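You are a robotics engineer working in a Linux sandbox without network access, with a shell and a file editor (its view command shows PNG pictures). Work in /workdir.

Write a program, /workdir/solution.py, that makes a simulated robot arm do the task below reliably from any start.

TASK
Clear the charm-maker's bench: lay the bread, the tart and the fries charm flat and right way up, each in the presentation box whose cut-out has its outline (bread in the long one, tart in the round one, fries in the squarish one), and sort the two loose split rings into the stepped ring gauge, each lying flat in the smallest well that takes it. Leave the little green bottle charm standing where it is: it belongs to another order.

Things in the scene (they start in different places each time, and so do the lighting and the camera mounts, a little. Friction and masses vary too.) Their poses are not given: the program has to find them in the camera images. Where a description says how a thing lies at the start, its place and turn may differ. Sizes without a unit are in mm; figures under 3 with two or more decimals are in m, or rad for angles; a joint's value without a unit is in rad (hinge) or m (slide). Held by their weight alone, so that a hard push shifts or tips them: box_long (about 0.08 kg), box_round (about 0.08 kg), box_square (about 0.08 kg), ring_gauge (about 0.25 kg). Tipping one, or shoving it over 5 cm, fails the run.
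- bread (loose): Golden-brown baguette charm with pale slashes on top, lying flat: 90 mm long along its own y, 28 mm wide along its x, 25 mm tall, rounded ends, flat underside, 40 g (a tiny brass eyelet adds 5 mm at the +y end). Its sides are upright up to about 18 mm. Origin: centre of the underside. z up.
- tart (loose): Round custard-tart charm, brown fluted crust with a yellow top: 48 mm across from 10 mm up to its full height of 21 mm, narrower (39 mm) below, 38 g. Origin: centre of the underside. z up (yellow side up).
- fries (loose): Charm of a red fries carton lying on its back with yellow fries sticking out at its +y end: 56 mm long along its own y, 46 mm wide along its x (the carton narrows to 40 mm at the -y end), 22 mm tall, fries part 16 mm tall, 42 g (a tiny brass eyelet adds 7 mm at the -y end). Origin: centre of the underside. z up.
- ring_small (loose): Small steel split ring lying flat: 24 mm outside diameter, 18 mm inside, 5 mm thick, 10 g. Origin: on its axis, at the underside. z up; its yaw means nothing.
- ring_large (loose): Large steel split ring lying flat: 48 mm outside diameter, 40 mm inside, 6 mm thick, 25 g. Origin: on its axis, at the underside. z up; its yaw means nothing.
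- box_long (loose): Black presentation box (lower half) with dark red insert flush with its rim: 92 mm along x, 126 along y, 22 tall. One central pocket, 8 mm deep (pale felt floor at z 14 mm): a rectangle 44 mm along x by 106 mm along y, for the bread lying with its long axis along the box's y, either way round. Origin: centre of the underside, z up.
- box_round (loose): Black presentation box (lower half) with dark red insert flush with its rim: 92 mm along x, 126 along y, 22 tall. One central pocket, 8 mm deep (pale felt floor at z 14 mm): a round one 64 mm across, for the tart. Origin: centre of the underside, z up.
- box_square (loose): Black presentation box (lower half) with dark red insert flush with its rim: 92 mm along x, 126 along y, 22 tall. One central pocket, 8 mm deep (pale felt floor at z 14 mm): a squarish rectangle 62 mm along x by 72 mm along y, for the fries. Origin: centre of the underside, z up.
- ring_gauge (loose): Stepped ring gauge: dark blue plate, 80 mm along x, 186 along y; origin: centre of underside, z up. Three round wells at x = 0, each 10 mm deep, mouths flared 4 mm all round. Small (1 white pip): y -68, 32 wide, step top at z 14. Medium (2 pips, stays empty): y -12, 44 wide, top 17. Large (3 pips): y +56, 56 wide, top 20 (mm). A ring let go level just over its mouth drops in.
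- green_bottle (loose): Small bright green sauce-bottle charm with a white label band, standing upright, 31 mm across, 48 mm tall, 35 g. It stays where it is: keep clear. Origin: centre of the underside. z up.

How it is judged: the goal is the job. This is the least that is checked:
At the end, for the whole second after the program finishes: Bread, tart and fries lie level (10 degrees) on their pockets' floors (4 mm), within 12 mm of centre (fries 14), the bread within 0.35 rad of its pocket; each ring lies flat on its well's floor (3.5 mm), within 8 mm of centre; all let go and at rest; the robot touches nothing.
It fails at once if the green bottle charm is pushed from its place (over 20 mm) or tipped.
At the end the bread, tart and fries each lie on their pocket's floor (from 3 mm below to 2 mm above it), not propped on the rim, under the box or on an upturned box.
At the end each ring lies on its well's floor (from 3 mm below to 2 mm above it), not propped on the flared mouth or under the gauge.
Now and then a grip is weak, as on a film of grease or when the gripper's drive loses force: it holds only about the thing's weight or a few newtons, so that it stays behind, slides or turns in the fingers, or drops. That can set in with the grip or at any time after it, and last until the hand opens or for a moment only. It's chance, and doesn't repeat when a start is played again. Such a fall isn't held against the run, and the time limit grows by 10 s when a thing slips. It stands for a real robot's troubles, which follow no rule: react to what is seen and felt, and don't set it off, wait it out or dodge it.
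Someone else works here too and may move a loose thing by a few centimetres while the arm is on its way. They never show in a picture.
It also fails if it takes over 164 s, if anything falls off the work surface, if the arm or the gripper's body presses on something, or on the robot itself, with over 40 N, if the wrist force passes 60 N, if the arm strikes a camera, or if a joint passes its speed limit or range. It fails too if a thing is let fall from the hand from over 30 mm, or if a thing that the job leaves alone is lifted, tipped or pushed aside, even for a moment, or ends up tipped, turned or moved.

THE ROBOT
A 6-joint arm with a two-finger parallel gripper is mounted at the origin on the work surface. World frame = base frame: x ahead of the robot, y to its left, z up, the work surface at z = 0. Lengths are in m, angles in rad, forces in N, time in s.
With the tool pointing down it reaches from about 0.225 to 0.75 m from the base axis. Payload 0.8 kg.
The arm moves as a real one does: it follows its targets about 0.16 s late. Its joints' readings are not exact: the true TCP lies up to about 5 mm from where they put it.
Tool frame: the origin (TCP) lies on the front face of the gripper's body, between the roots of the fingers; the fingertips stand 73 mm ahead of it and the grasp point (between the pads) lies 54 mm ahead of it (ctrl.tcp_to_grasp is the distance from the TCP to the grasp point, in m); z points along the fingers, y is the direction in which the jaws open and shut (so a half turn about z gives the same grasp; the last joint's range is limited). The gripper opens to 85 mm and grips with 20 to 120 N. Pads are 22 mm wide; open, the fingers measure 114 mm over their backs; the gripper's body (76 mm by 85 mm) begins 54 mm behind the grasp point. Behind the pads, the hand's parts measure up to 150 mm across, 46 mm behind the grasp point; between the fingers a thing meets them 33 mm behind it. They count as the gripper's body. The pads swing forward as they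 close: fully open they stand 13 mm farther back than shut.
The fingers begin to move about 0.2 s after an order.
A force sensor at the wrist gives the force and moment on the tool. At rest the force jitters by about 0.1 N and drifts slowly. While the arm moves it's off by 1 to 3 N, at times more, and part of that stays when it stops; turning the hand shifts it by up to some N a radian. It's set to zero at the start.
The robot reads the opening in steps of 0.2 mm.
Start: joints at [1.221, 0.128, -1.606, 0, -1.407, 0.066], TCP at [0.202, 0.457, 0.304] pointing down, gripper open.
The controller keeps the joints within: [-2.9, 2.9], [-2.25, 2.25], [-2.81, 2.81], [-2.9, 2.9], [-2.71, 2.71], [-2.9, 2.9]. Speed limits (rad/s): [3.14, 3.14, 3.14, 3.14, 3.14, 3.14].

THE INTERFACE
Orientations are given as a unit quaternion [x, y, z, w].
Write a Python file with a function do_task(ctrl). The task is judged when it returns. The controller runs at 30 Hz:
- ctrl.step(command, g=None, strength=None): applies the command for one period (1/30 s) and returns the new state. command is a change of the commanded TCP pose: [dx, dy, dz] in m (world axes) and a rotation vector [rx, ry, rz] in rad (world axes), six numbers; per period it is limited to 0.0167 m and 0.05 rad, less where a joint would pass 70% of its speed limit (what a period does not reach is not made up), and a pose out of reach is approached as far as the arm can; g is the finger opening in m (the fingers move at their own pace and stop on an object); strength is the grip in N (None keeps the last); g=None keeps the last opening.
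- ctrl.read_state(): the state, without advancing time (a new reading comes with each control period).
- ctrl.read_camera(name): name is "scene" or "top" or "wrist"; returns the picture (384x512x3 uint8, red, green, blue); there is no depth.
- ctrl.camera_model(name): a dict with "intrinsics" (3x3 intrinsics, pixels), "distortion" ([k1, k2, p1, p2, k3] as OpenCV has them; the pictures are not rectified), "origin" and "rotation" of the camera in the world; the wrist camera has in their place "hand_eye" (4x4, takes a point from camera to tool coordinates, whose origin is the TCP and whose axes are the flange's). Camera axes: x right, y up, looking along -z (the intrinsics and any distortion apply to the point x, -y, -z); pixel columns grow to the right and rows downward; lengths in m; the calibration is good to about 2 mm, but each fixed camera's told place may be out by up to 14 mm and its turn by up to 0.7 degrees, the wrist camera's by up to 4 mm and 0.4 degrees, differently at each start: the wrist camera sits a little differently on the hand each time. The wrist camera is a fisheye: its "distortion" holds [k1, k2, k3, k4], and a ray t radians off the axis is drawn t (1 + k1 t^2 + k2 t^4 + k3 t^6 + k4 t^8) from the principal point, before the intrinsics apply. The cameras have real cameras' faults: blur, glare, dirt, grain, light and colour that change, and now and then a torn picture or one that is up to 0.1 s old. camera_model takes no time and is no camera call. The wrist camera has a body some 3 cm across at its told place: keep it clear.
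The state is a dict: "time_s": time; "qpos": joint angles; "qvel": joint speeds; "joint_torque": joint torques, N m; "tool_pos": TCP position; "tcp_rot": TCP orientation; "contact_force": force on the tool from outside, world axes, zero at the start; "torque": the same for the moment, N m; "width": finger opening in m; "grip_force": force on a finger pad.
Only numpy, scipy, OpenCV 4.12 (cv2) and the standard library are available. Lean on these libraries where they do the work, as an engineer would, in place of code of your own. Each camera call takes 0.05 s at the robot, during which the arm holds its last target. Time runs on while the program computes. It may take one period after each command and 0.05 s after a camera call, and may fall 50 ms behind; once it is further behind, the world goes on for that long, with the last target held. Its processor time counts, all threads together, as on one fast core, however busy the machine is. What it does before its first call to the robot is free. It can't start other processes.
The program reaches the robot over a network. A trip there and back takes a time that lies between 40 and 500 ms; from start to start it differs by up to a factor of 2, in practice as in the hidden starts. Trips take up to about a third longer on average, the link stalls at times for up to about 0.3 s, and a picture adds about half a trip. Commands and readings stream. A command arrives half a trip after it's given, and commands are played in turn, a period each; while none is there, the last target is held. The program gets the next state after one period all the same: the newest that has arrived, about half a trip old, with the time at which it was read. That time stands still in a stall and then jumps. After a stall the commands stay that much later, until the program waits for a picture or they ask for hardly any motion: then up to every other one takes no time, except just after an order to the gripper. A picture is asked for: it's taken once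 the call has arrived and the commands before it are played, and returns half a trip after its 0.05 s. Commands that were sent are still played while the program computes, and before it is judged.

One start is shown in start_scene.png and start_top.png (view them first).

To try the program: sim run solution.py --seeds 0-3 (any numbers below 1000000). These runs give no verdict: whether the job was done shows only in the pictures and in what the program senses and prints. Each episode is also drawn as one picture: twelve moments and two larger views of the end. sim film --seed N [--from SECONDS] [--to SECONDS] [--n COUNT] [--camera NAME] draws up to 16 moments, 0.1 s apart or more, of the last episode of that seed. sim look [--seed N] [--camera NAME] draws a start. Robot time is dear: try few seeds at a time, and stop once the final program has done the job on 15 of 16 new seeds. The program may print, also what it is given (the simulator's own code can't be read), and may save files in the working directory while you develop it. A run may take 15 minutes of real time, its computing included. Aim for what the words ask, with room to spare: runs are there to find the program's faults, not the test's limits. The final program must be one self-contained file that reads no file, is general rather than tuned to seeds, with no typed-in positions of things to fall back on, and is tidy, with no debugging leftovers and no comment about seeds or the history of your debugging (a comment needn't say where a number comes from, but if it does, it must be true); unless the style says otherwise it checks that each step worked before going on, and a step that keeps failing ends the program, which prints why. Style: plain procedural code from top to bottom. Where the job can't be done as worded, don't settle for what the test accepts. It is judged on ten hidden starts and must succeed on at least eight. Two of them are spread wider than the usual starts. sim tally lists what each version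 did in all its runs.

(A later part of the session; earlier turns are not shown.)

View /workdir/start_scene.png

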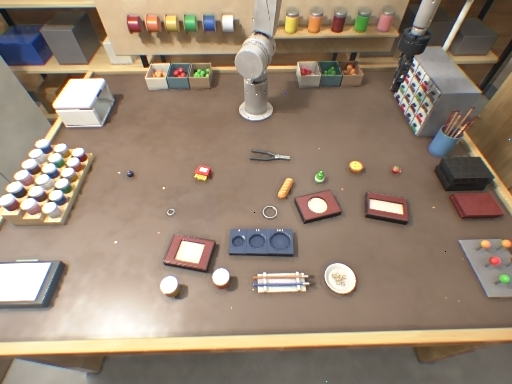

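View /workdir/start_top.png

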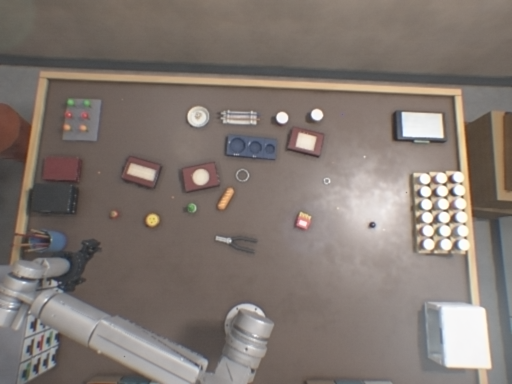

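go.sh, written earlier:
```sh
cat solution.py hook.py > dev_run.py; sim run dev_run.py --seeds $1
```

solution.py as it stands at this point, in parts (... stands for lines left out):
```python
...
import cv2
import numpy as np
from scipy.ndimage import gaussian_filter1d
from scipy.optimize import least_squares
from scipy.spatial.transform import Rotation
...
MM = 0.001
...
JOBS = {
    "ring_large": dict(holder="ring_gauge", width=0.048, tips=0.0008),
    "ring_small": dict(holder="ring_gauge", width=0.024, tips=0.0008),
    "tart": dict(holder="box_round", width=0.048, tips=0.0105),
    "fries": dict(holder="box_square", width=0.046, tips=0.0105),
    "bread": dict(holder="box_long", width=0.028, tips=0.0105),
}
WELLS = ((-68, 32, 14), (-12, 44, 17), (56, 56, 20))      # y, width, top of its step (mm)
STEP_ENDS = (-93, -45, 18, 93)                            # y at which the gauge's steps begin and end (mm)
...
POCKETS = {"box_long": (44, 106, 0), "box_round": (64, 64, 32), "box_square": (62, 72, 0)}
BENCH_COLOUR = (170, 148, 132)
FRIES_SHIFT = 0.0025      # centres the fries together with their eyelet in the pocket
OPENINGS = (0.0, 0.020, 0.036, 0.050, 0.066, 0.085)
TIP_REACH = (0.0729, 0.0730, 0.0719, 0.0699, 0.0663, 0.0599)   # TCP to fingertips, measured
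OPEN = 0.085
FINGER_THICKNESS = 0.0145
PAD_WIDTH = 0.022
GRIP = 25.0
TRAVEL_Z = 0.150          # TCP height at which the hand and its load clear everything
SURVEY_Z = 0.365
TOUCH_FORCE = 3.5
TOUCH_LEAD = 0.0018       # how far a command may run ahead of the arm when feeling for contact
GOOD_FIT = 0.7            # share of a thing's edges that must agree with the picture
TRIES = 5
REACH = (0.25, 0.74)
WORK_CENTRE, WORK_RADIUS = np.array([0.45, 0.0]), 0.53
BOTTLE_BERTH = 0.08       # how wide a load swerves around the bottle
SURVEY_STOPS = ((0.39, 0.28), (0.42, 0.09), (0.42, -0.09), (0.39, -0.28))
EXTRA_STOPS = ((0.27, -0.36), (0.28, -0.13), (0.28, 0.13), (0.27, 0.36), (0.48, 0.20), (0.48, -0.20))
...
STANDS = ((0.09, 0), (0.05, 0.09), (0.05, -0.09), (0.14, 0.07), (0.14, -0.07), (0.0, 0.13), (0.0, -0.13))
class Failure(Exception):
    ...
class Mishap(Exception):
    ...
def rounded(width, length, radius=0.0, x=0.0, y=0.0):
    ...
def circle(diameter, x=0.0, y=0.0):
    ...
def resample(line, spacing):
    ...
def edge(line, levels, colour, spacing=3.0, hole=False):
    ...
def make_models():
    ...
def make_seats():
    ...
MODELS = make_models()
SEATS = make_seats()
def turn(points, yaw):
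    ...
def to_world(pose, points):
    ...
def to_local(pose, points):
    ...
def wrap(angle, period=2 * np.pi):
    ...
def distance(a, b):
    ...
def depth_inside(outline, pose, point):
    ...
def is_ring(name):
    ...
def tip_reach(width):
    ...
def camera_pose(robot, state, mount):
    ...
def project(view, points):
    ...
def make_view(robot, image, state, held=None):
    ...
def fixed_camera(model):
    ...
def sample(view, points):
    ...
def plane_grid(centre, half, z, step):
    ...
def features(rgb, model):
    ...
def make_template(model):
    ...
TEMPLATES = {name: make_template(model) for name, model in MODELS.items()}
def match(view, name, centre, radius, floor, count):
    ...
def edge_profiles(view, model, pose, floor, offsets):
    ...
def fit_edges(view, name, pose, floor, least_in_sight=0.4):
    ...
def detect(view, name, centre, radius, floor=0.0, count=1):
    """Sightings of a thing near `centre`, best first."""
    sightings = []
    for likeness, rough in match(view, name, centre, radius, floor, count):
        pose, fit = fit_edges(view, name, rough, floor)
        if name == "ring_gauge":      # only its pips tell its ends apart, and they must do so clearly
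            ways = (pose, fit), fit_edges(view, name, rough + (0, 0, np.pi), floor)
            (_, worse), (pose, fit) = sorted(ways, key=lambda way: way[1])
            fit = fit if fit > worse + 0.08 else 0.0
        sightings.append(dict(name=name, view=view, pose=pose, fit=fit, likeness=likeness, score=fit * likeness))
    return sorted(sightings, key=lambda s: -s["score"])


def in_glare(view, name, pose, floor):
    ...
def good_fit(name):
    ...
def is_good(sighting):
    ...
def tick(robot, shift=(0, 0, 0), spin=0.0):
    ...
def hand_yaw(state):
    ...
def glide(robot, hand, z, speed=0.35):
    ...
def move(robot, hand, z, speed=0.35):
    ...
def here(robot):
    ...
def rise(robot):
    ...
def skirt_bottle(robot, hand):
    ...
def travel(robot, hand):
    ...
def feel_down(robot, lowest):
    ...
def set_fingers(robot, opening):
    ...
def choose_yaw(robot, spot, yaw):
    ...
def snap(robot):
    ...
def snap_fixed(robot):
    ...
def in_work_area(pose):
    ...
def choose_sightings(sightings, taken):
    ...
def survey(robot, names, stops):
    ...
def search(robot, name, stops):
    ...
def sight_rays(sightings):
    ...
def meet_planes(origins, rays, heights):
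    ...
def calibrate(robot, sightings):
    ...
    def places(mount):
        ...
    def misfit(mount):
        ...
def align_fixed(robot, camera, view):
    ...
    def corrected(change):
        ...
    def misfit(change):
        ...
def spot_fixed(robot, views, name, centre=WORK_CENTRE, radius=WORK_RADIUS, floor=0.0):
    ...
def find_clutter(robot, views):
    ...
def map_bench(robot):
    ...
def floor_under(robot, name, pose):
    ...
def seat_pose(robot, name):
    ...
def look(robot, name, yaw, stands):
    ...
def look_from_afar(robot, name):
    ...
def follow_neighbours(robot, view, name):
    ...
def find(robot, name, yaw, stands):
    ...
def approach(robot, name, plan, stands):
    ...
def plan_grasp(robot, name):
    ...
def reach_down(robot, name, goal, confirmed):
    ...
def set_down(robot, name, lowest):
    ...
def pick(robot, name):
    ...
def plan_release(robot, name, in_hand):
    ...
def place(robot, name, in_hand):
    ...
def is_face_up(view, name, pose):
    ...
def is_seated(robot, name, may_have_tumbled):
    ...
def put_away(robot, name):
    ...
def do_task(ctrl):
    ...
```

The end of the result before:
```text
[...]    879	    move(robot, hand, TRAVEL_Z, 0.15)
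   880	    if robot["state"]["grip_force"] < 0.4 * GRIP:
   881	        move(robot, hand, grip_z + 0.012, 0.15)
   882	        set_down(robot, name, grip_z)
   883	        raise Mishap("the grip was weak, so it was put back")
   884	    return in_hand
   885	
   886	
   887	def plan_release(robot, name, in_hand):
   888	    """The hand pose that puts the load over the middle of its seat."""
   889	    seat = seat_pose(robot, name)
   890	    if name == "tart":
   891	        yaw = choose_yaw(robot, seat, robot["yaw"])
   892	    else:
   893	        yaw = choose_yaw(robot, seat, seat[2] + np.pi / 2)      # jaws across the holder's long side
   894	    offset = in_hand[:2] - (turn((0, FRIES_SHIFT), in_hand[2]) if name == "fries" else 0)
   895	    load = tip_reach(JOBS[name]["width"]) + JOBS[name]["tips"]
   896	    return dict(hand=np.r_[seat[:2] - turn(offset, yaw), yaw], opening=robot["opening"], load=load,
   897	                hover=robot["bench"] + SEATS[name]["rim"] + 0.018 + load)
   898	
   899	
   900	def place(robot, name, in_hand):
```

```bash
cd /workdir && cat -n solution.py | sed -n 900,1100p; cat d15.py
```

```text
   900	def place(robot, name, in_hand):
   901	    """Carry the load to its seat and set it down there."""
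   902	    seat = SEATS[name]
   903	    goal, confirmed = approach(robot, JOBS[name]["holder"], lambda: plan_release(robot, name, in_hand), STANDS)
   904	    base = robot["bench"] + goal["load"]
   905	    move(robot, goal["hand"], base + seat["rim"] + (0.005 if confirmed else 0.009), 0.05)
   906	    robot["poses"][name] = seat_pose(robot, name)
   907	    # A weakly held charm gives way without being felt, and the fingertips must not follow it into the pocket.
   908	    set_down(robot, name, base + seat["floor"] - (0.0 if is_ring(name) else 0.0012))
   909	
   910	
   911	def is_face_up(view, name, pose):
   912	    """The tart's custard and the carton's label are far greener than their undersides."""
   913	    spots = to_world(pose, circle(10, y=-12 if name == "fries" else 0) * MM)
   914	    top = SEATS[name]["floor"] + MODELS[name]["height"] * MM
   915	    red, green, _ = np.median(sample(view, np.c_[spots, np.full(len(spots), top)][None])[0][0], axis=0)
   916	    return name not in ("tart", "fries") or green > 0.75 * red
   917	
   918	
   919	def is_seated(robot, name, may_have_tumbled):
   920	    """Look whether a thing lies wholly inside its pocket or well."""
   921	    poses, holder = robot["poses"], JOBS[name]["holder"]
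   922	    robot["opening"] = OPEN
   923	    view = find(robot, name, choose_yaw(robot, poses[name], robot["yaw"]), ((0.06, 0),) + STANDS[1:])
   924	    pose, fit = fit_edges(view, holder, poses[holder], 0.0)
   925	    if fit >= good_fit(holder):
   926	        poses[holder] = pose
   927	    print(f"{name} lies {distance(poses[name], seat_pose(robot, name)) / MM:.1f} mm from the middle "
   928	          f"of its seat at {robot['state']['time_s']:.0f} s")
   929	    outline = to_world(poses[name], MODELS[name]["outline"] * MM)
   930	    doubt = 0.0018 if view["fisheye"] else 0.004
   931	    if min(depth_inside(SEATS[name]["outline"], poses[holder], point) for point in outline) < -doubt:
   932	        return False
   933	    if may_have_tumbled and not is_face_up(view, name, poses[name]):
   934	        raise Failure(f"{name} lies upside down, and the program cannot turn it over")
   935	    return True
   936	
   937	
   938	def put_away(robot, name):
   939	    """Pick, place and check one thing, starting afresh after a mishap."""
   940	    troubled = False
   941	    for _ in range(TRIES):
   942	        try:
   943	            place(robot, name, pick(robot, name))
   944	        except Mishap as mishap:
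   945	            print(f"{name}: {mishap}")
   946	            robot["dropped"], troubled = False, True
   947	        rise(robot)
   948	        if distance(robot["poses"][name], seat_pose(robot, name)) < 0.03 and is_seated(robot, name, troubled):
   949	            return
   950	    raise Failure(f"{name} is still not in its place after {TRIES} tries")
   951	
   952	
   953	def do_task(ctrl):
   954	    state = ctrl.read_state()
   955	    robot = dict(ctrl=ctrl, camera=ctrl.camera_model("wrist"), mount=np.zeros(8), state=state,
   956	                 fixed={name: fixed_camera(ctrl.camera_model(name)) for name in ("top", "scene")},
   957	                 position=np.array(state["tool_pos"]), yaw=hand_yaw(state), opening=OPEN,
   958	                 held=None, dropped=False, poses={},
   959	                 bench=0.0, bench_doubt=0.008)      # the bench's height as the fingertips find it
   960	    try:
   961	        map_bench(robot)
   962	        for name in JOBS:
   963	            put_away(robot, name)
   964	        print("the bench is cleared")
   965	    except Failure as reason:
   966	        print("stopped:", reason)
   967	    rise(robot)
from dev5 import *
cases=[]
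for r in (19,20,21):
    D=pickle.load(open(f'runs/r0{r}.pkl','rb')); F=D['fixed'][-1]; P=F['poses']
    for n in ('tart','bread','fries'):
        H=P[JOBS[n]['holder']]
        if distance(P[n],H)<.02: cases+=[(r,n,cam,v,H,.014) for cam,v in F['views'].items()]
for r,truth in ((20,dict(tart=(.4636,.0612),bread=(.4175,.3345))),(21,dict(tart=(.4127,.1123),bread=(.3512,-.3048)))):
    D=pickle.load(open(f'runs/r0{r}.pkl','rb')); al=D['fixed'][-1]['views']
    for n,p in truth.items(): cases+=[(r,n,cam,dict(v,origin=al[cam]['origin'],axes=al[cam]['axes']),np.r_[p,0],0) for cam,v in D['fixed'][0]['views'].items()]
for r,n,cam,v,H,fl in cases:
    l,p=match(v,n,H+(.0033,.0021,0),.03,fl,1)[0]; a,fa=fit_edges(v,n,p,fl); out=''
    if n!='fries':
        e=MODELS[n]['edges'][0]; c=e['colour']; e['colour']=np.array([0,1.3,-1.3]); b,fb=fit_edges(v,n,p,fl); e['colour']=c; out=f'yellow {(b[:2]-H[:2])*1e3} {fb:.2f} yaw {wrap(b[2]-a[2],np.pi)*57:.0f}'
    print(r,n,cam,fl,'rough',(p[:2]-H[:2])*1e3,'warm',(a[:2]-H[:2])*1e3,f'{fa:.2f}',out)
```

```bash
cd /workdir && python3 - <<'E'
s=open('solution.py').read()
old='''            fit = fit if fit > worse + 0.08 else 0.0
'''
new=old+'''        if floor > 0 and not view["fisheye"]:      # from afar, a pocket's rim draws the edges aside
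            pose[:2] = rough[:2]
'''
assert s.count(old)==1
open('solution.py','w').write(s.replace(old,new))
E
awk 'length>120' solution.py; cp solution.py sol_v3.py; sim run solution.py --seeds 300-303
```

```text
seed 300: ran (101.62 s, 5.41 s of it while the program computed)
  peaks (forces smoothed over 0.04 s; joint_speed as a share of its limit): {'wrist_N': 11.07, 'joint_speed': 0.44}; upsets: ['bread was moved 15 mm at 37.0 s']
  printed:
    wrist camera calibrated on 37 sightings: shift [ 3.6 -1.8  1. ] mm
    ring_large lies 1.7 mm from the middle of its seat at 36 s
    ring_small lies 1.0 mm from the middle of its seat at 54 s
    tart lies 0.8 mm from the middle of its seat at 68 s
    fries lies 2.9 mm from the middle of its seat at 82 s
    bread lies 0.9 mm from the middle of its seat at 100 s
    the bench is cleared
seed 301: ran (119.53 s, 7.28 s of it while the program computed)
  peaks (forces smoothed over 0.04 s; joint_speed as a share of its limit): {'wrist_N': 14.36, 'joint_speed': 0.56}; upsets: ['bread was moved 23 mm at 11.1 s']
  printed:
    wrist camera calibrated on 21 sightings: shift [ 4.1  0.7 -0.4] mm
    ring_large lies 1.4 mm from the middle of its seat at 37 s
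    ring_small lies 0.9 mm from the middle of its seat at 56 s
    tart lies 1.1 mm from the middle of its seat at 76 s
    fries lies 5.1 mm from the middle of its seat at 94 s
    no clear view of bread from the wrist: using the fixed cameras
    bread lies 0.8 mm from the middle of its seat at 118 s
    the bench is cleared
seed 302: ran (95.24 s, 5.03 s of it while the program computed)
  peaks (forces smoothed over 0.04 s; joint_speed as a share of its limit): {'wrist_N': 44.17, 'joint_speed': 0.5}; upsets: ['bread was moved 35 mm at 11.9 s']
  printed:
    wrist camera calibrated on 27 sightings: shift [ 5.4 -0.4  0.1] mm
    ring_large lies 1.3 mm from the middle of its seat at 36 s
    ring_small lies 1.0 mm from the middle of its seat at 51 s
    tart lies 1.4 mm from the middle of its seat at 64 s
    fries lies 2.4 mm from the middle of its seat at 80 s
    bread lies 0.6 mm from the middle of its seat at 94 s
    the bench is cleared
seed 303: ran (97.85 s, 5.13 s of it while the program computed)
  peaks (forces smoothed over 0.04 s; joint_speed as a share of its limit): {'wrist_N': 15.38, 'joint_speed': 0.61}
  printed:
    wrist camera calibrated on 35 sightings: shift [ 0.7 -1.8  1. ] mm
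    ring_large lies 1.3 mm from the middle of its seat at 37 s
    ring_small lies 0.5 mm from the middle of its seat at 52 s
    tart lies 0.8 mm from the middle of its seat at 68 s
    fries lies 2.8 mm from the middle of its seat at 82 s
    bread lies 0.8 mm from the middle of its seat at 96 s
    the bench is cleared
seed 300 drawn, picture: /workdir/pics/film_55_300.png
seed 301 drawn, picture: /workdir/pics/film_55_301.png
seed 302 drawn, picture: /workdir/pics/film_55_302.png
seed 303 drawn, picture: /workdir/pics/film_55_303.png
4 run
```

View /workdir/pics/film_55_302.png

```bash
cd /workdir && cat hook.py go.sh show.py ends.py
```

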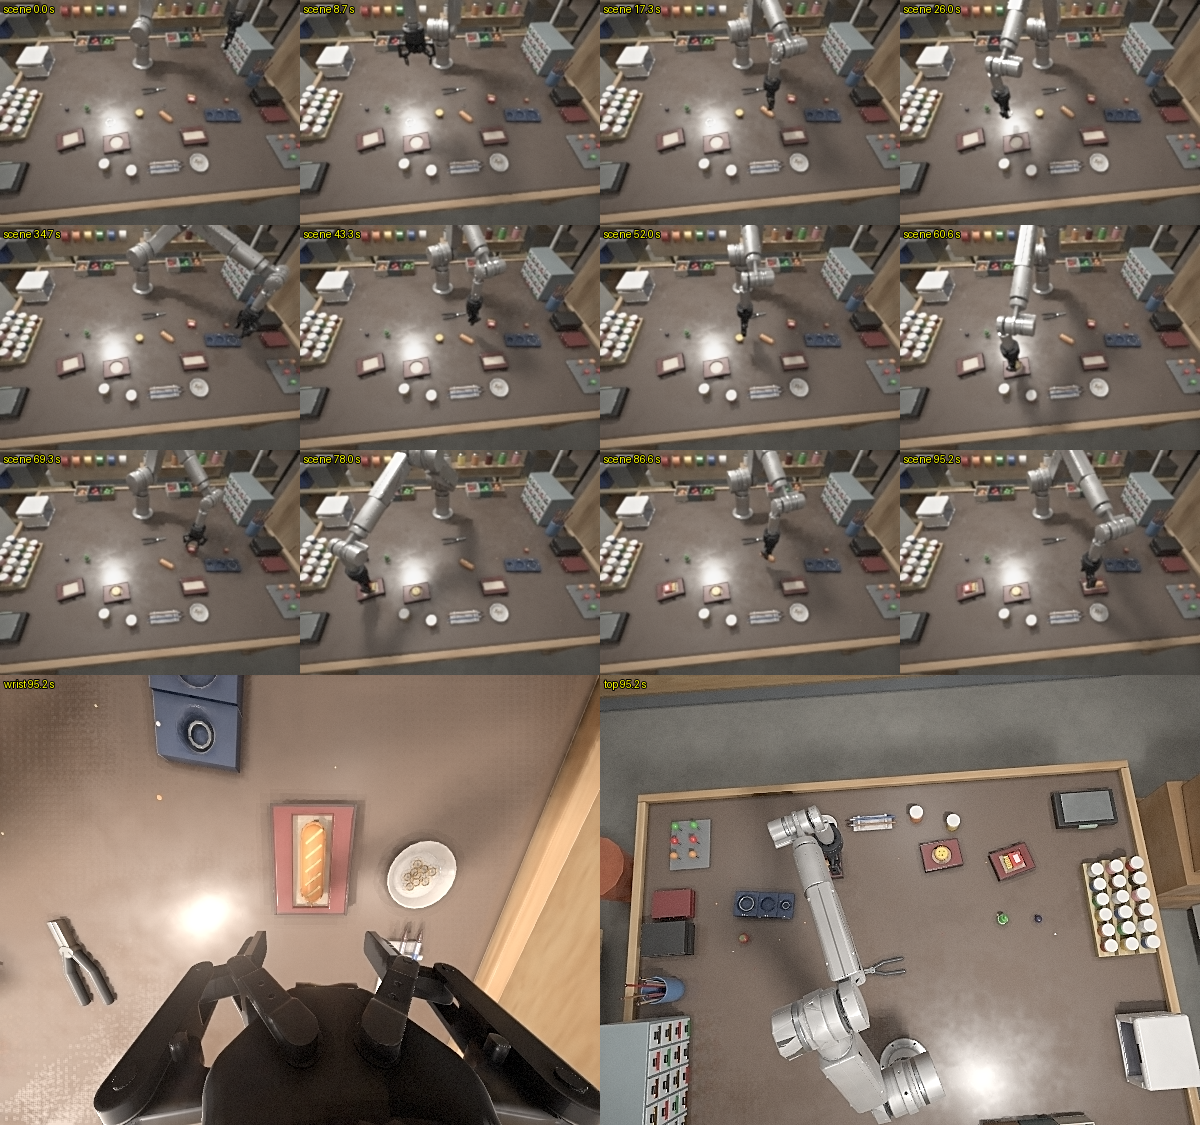

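```text


import pickle, os, time as _t
_REC=dict(ev=[],log=[])
def _T(): return _R['state']['time_s']
_R={}
def _wrap(n,f):
    g=globals()[n]
    def w(*a,**k):
        r=g(*a,**k); f(r,*a,**k); return r
    globals()[n]=w
def _tick(r,robot,*a,**k):
    global _R; _R=robot; _REC['log'].append((r['time_s'],*robot['position'],*r['tool_pos'],r['contact_force'][2],r['width'],r['grip_force']))
_wrap('tick',_tick)
_wrap('snap',lambda v,robot:_REC['ev'].append(dict(t=_T(),image=v['image'].astype('u1'),state=v['state'],mount=robot['mount'].copy(),held=robot['held'],poses={k:p.copy() for k,p in robot['poses'].items()},fits=[])))
_wrap('fit_edges',lambda r,view,name,pose,floor,**k:_REC['ev'][-1]['fits'].append((name,np.array(pose),r[0].copy(),r[1],floor)))
_wrap('feel_down',lambda r,robot,lowest:print(f'   [{_T():.1f}] touch',None if r is None else round((r-lowest)*1e3,1),'above lowest; bench',round(robot['bench']*1e3,1)))
_wrap('set_fingers',lambda r,robot,o:print(f"   [{_T():.1f}] fingers {r['width']*1e3:.1f} {r['grip_force']:.1f}N"))
def _ap(r,robot,name,*a):
    f=_REC['ev'][-1]['fits'][-1]; print(f"   [{_T():.1f}] approach {name} conf={r[1]} fit={f[3]:.2f} d={np.round(to_local(r[0]['hand'],f[2][:2])*1e3-to_local(r[0]['hand'],f[1][:2])*1e3,1)} room={r[0].get('room',0)*1e3:.0f} open={r[0]['opening']*1e3:.0f}")
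_wrap('approach',_ap)
_wrap('calibrate',lambda r,robot,s:print(f'   [{_T():.1f}]',np.round(robot['mount']*1e3,1),{k:np.round(p,3).tolist() for k,p in robot['poses'].items()}))
_wrap('snap_fixed',lambda r,robot:_REC.setdefault('fixed',[]).append(dict(t=robot['state']['time_s'],views={k:dict(v) for k,v in r.items()},poses={k:p.copy() for k,p in robot['poses'].items()})))
_wrap('spot_fixed',lambda r,robot,v,name,*a,**k:print(f'   [{_T():.1f}] fixed',name,r is not None,robot['poses'].get(name)))
_do=do_task
def do_task(ctrl):
    try: _do(ctrl)
    finally:
        _REC.update(camera=_R['camera'],clutter=_R.get('clutter'),mount=_R['mount'])
        fn='runs/r%03d.pkl'%len(os.listdir('runs')); pickle.dump(_REC,open(fn,'wb')); print(fn)
cat solution.py hook.py > dev_run.py; sim run dev_run.py --seeds $1
from dev2 import *
D=pickle.load(open(f'runs/r{int(sys.argv[1]):03d}.pkl','rb')); t0=float(sys.argv[2]); t1=float(sys.argv[3]); tiles=[]
for e in D['ev']:
    if not t0<=e['t']<=t1: continue
    v=make_view(dict(camera=D['camera'],mount=e['mount']),e['image'],e['state'],e['held'])
    im=cv2.resize(e['image'][...,::-1],None,fx=2,fy=2)
    for n,p0,p,f,fl in e['fits']: draw(im,v,dict(name=n,pose=p,fit=f),fl)
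    cv2.drawContours(im,[c*2 for c in cv2.findContours(v['free'],0,2)[0]],-1,(255,0,0),1)
    im=cv2.resize(im[:600,130:930] if len(sys.argv)<5 else im[:600],(400,300) if len(sys.argv)<5 else (680,400),interpolation=cv2.INTER_AREA)
    cv2.putText(im,f"{e['t']:.1f} "+' '.join(f'{f[0][-4:]}{f[3]:.2f}' for f in e['fits'][:5]),(2,14),0,.45,(255,0,0),1); tiles.append(im)
w=5 if len(sys.argv)<5 else 3;tiles+=[tiles[0]*0]*(-len(tiles)%w); cv2.imwrite('m.png',np.vstack([np.hstack(tiles[i:i+w]) for i in range(0,len(tiles),w)]))
import cv2,numpy as np,glob,sys,os
t=[]
for s in sys.argv[1:]:
    f=max(glob.glob(f'pics/film_*_{s}.png'),key=os.path.getmtime); im=cv2.imread(f)[675:]
    im=np.hstack([cv2.resize(im[:300,150:450],(400,400)),cv2.resize(im[80:300,700:1100],(600,400),interpolation=cv2.INTER_CUBIC)]); cv2.putText(im,s,(5,390),0,1,(0,255,255),2); t.append(im)
cv2.imwrite('m.png',np.vstack([np.hstack(t[i:i+2]) for i in range(0,len(t),2)]))
```

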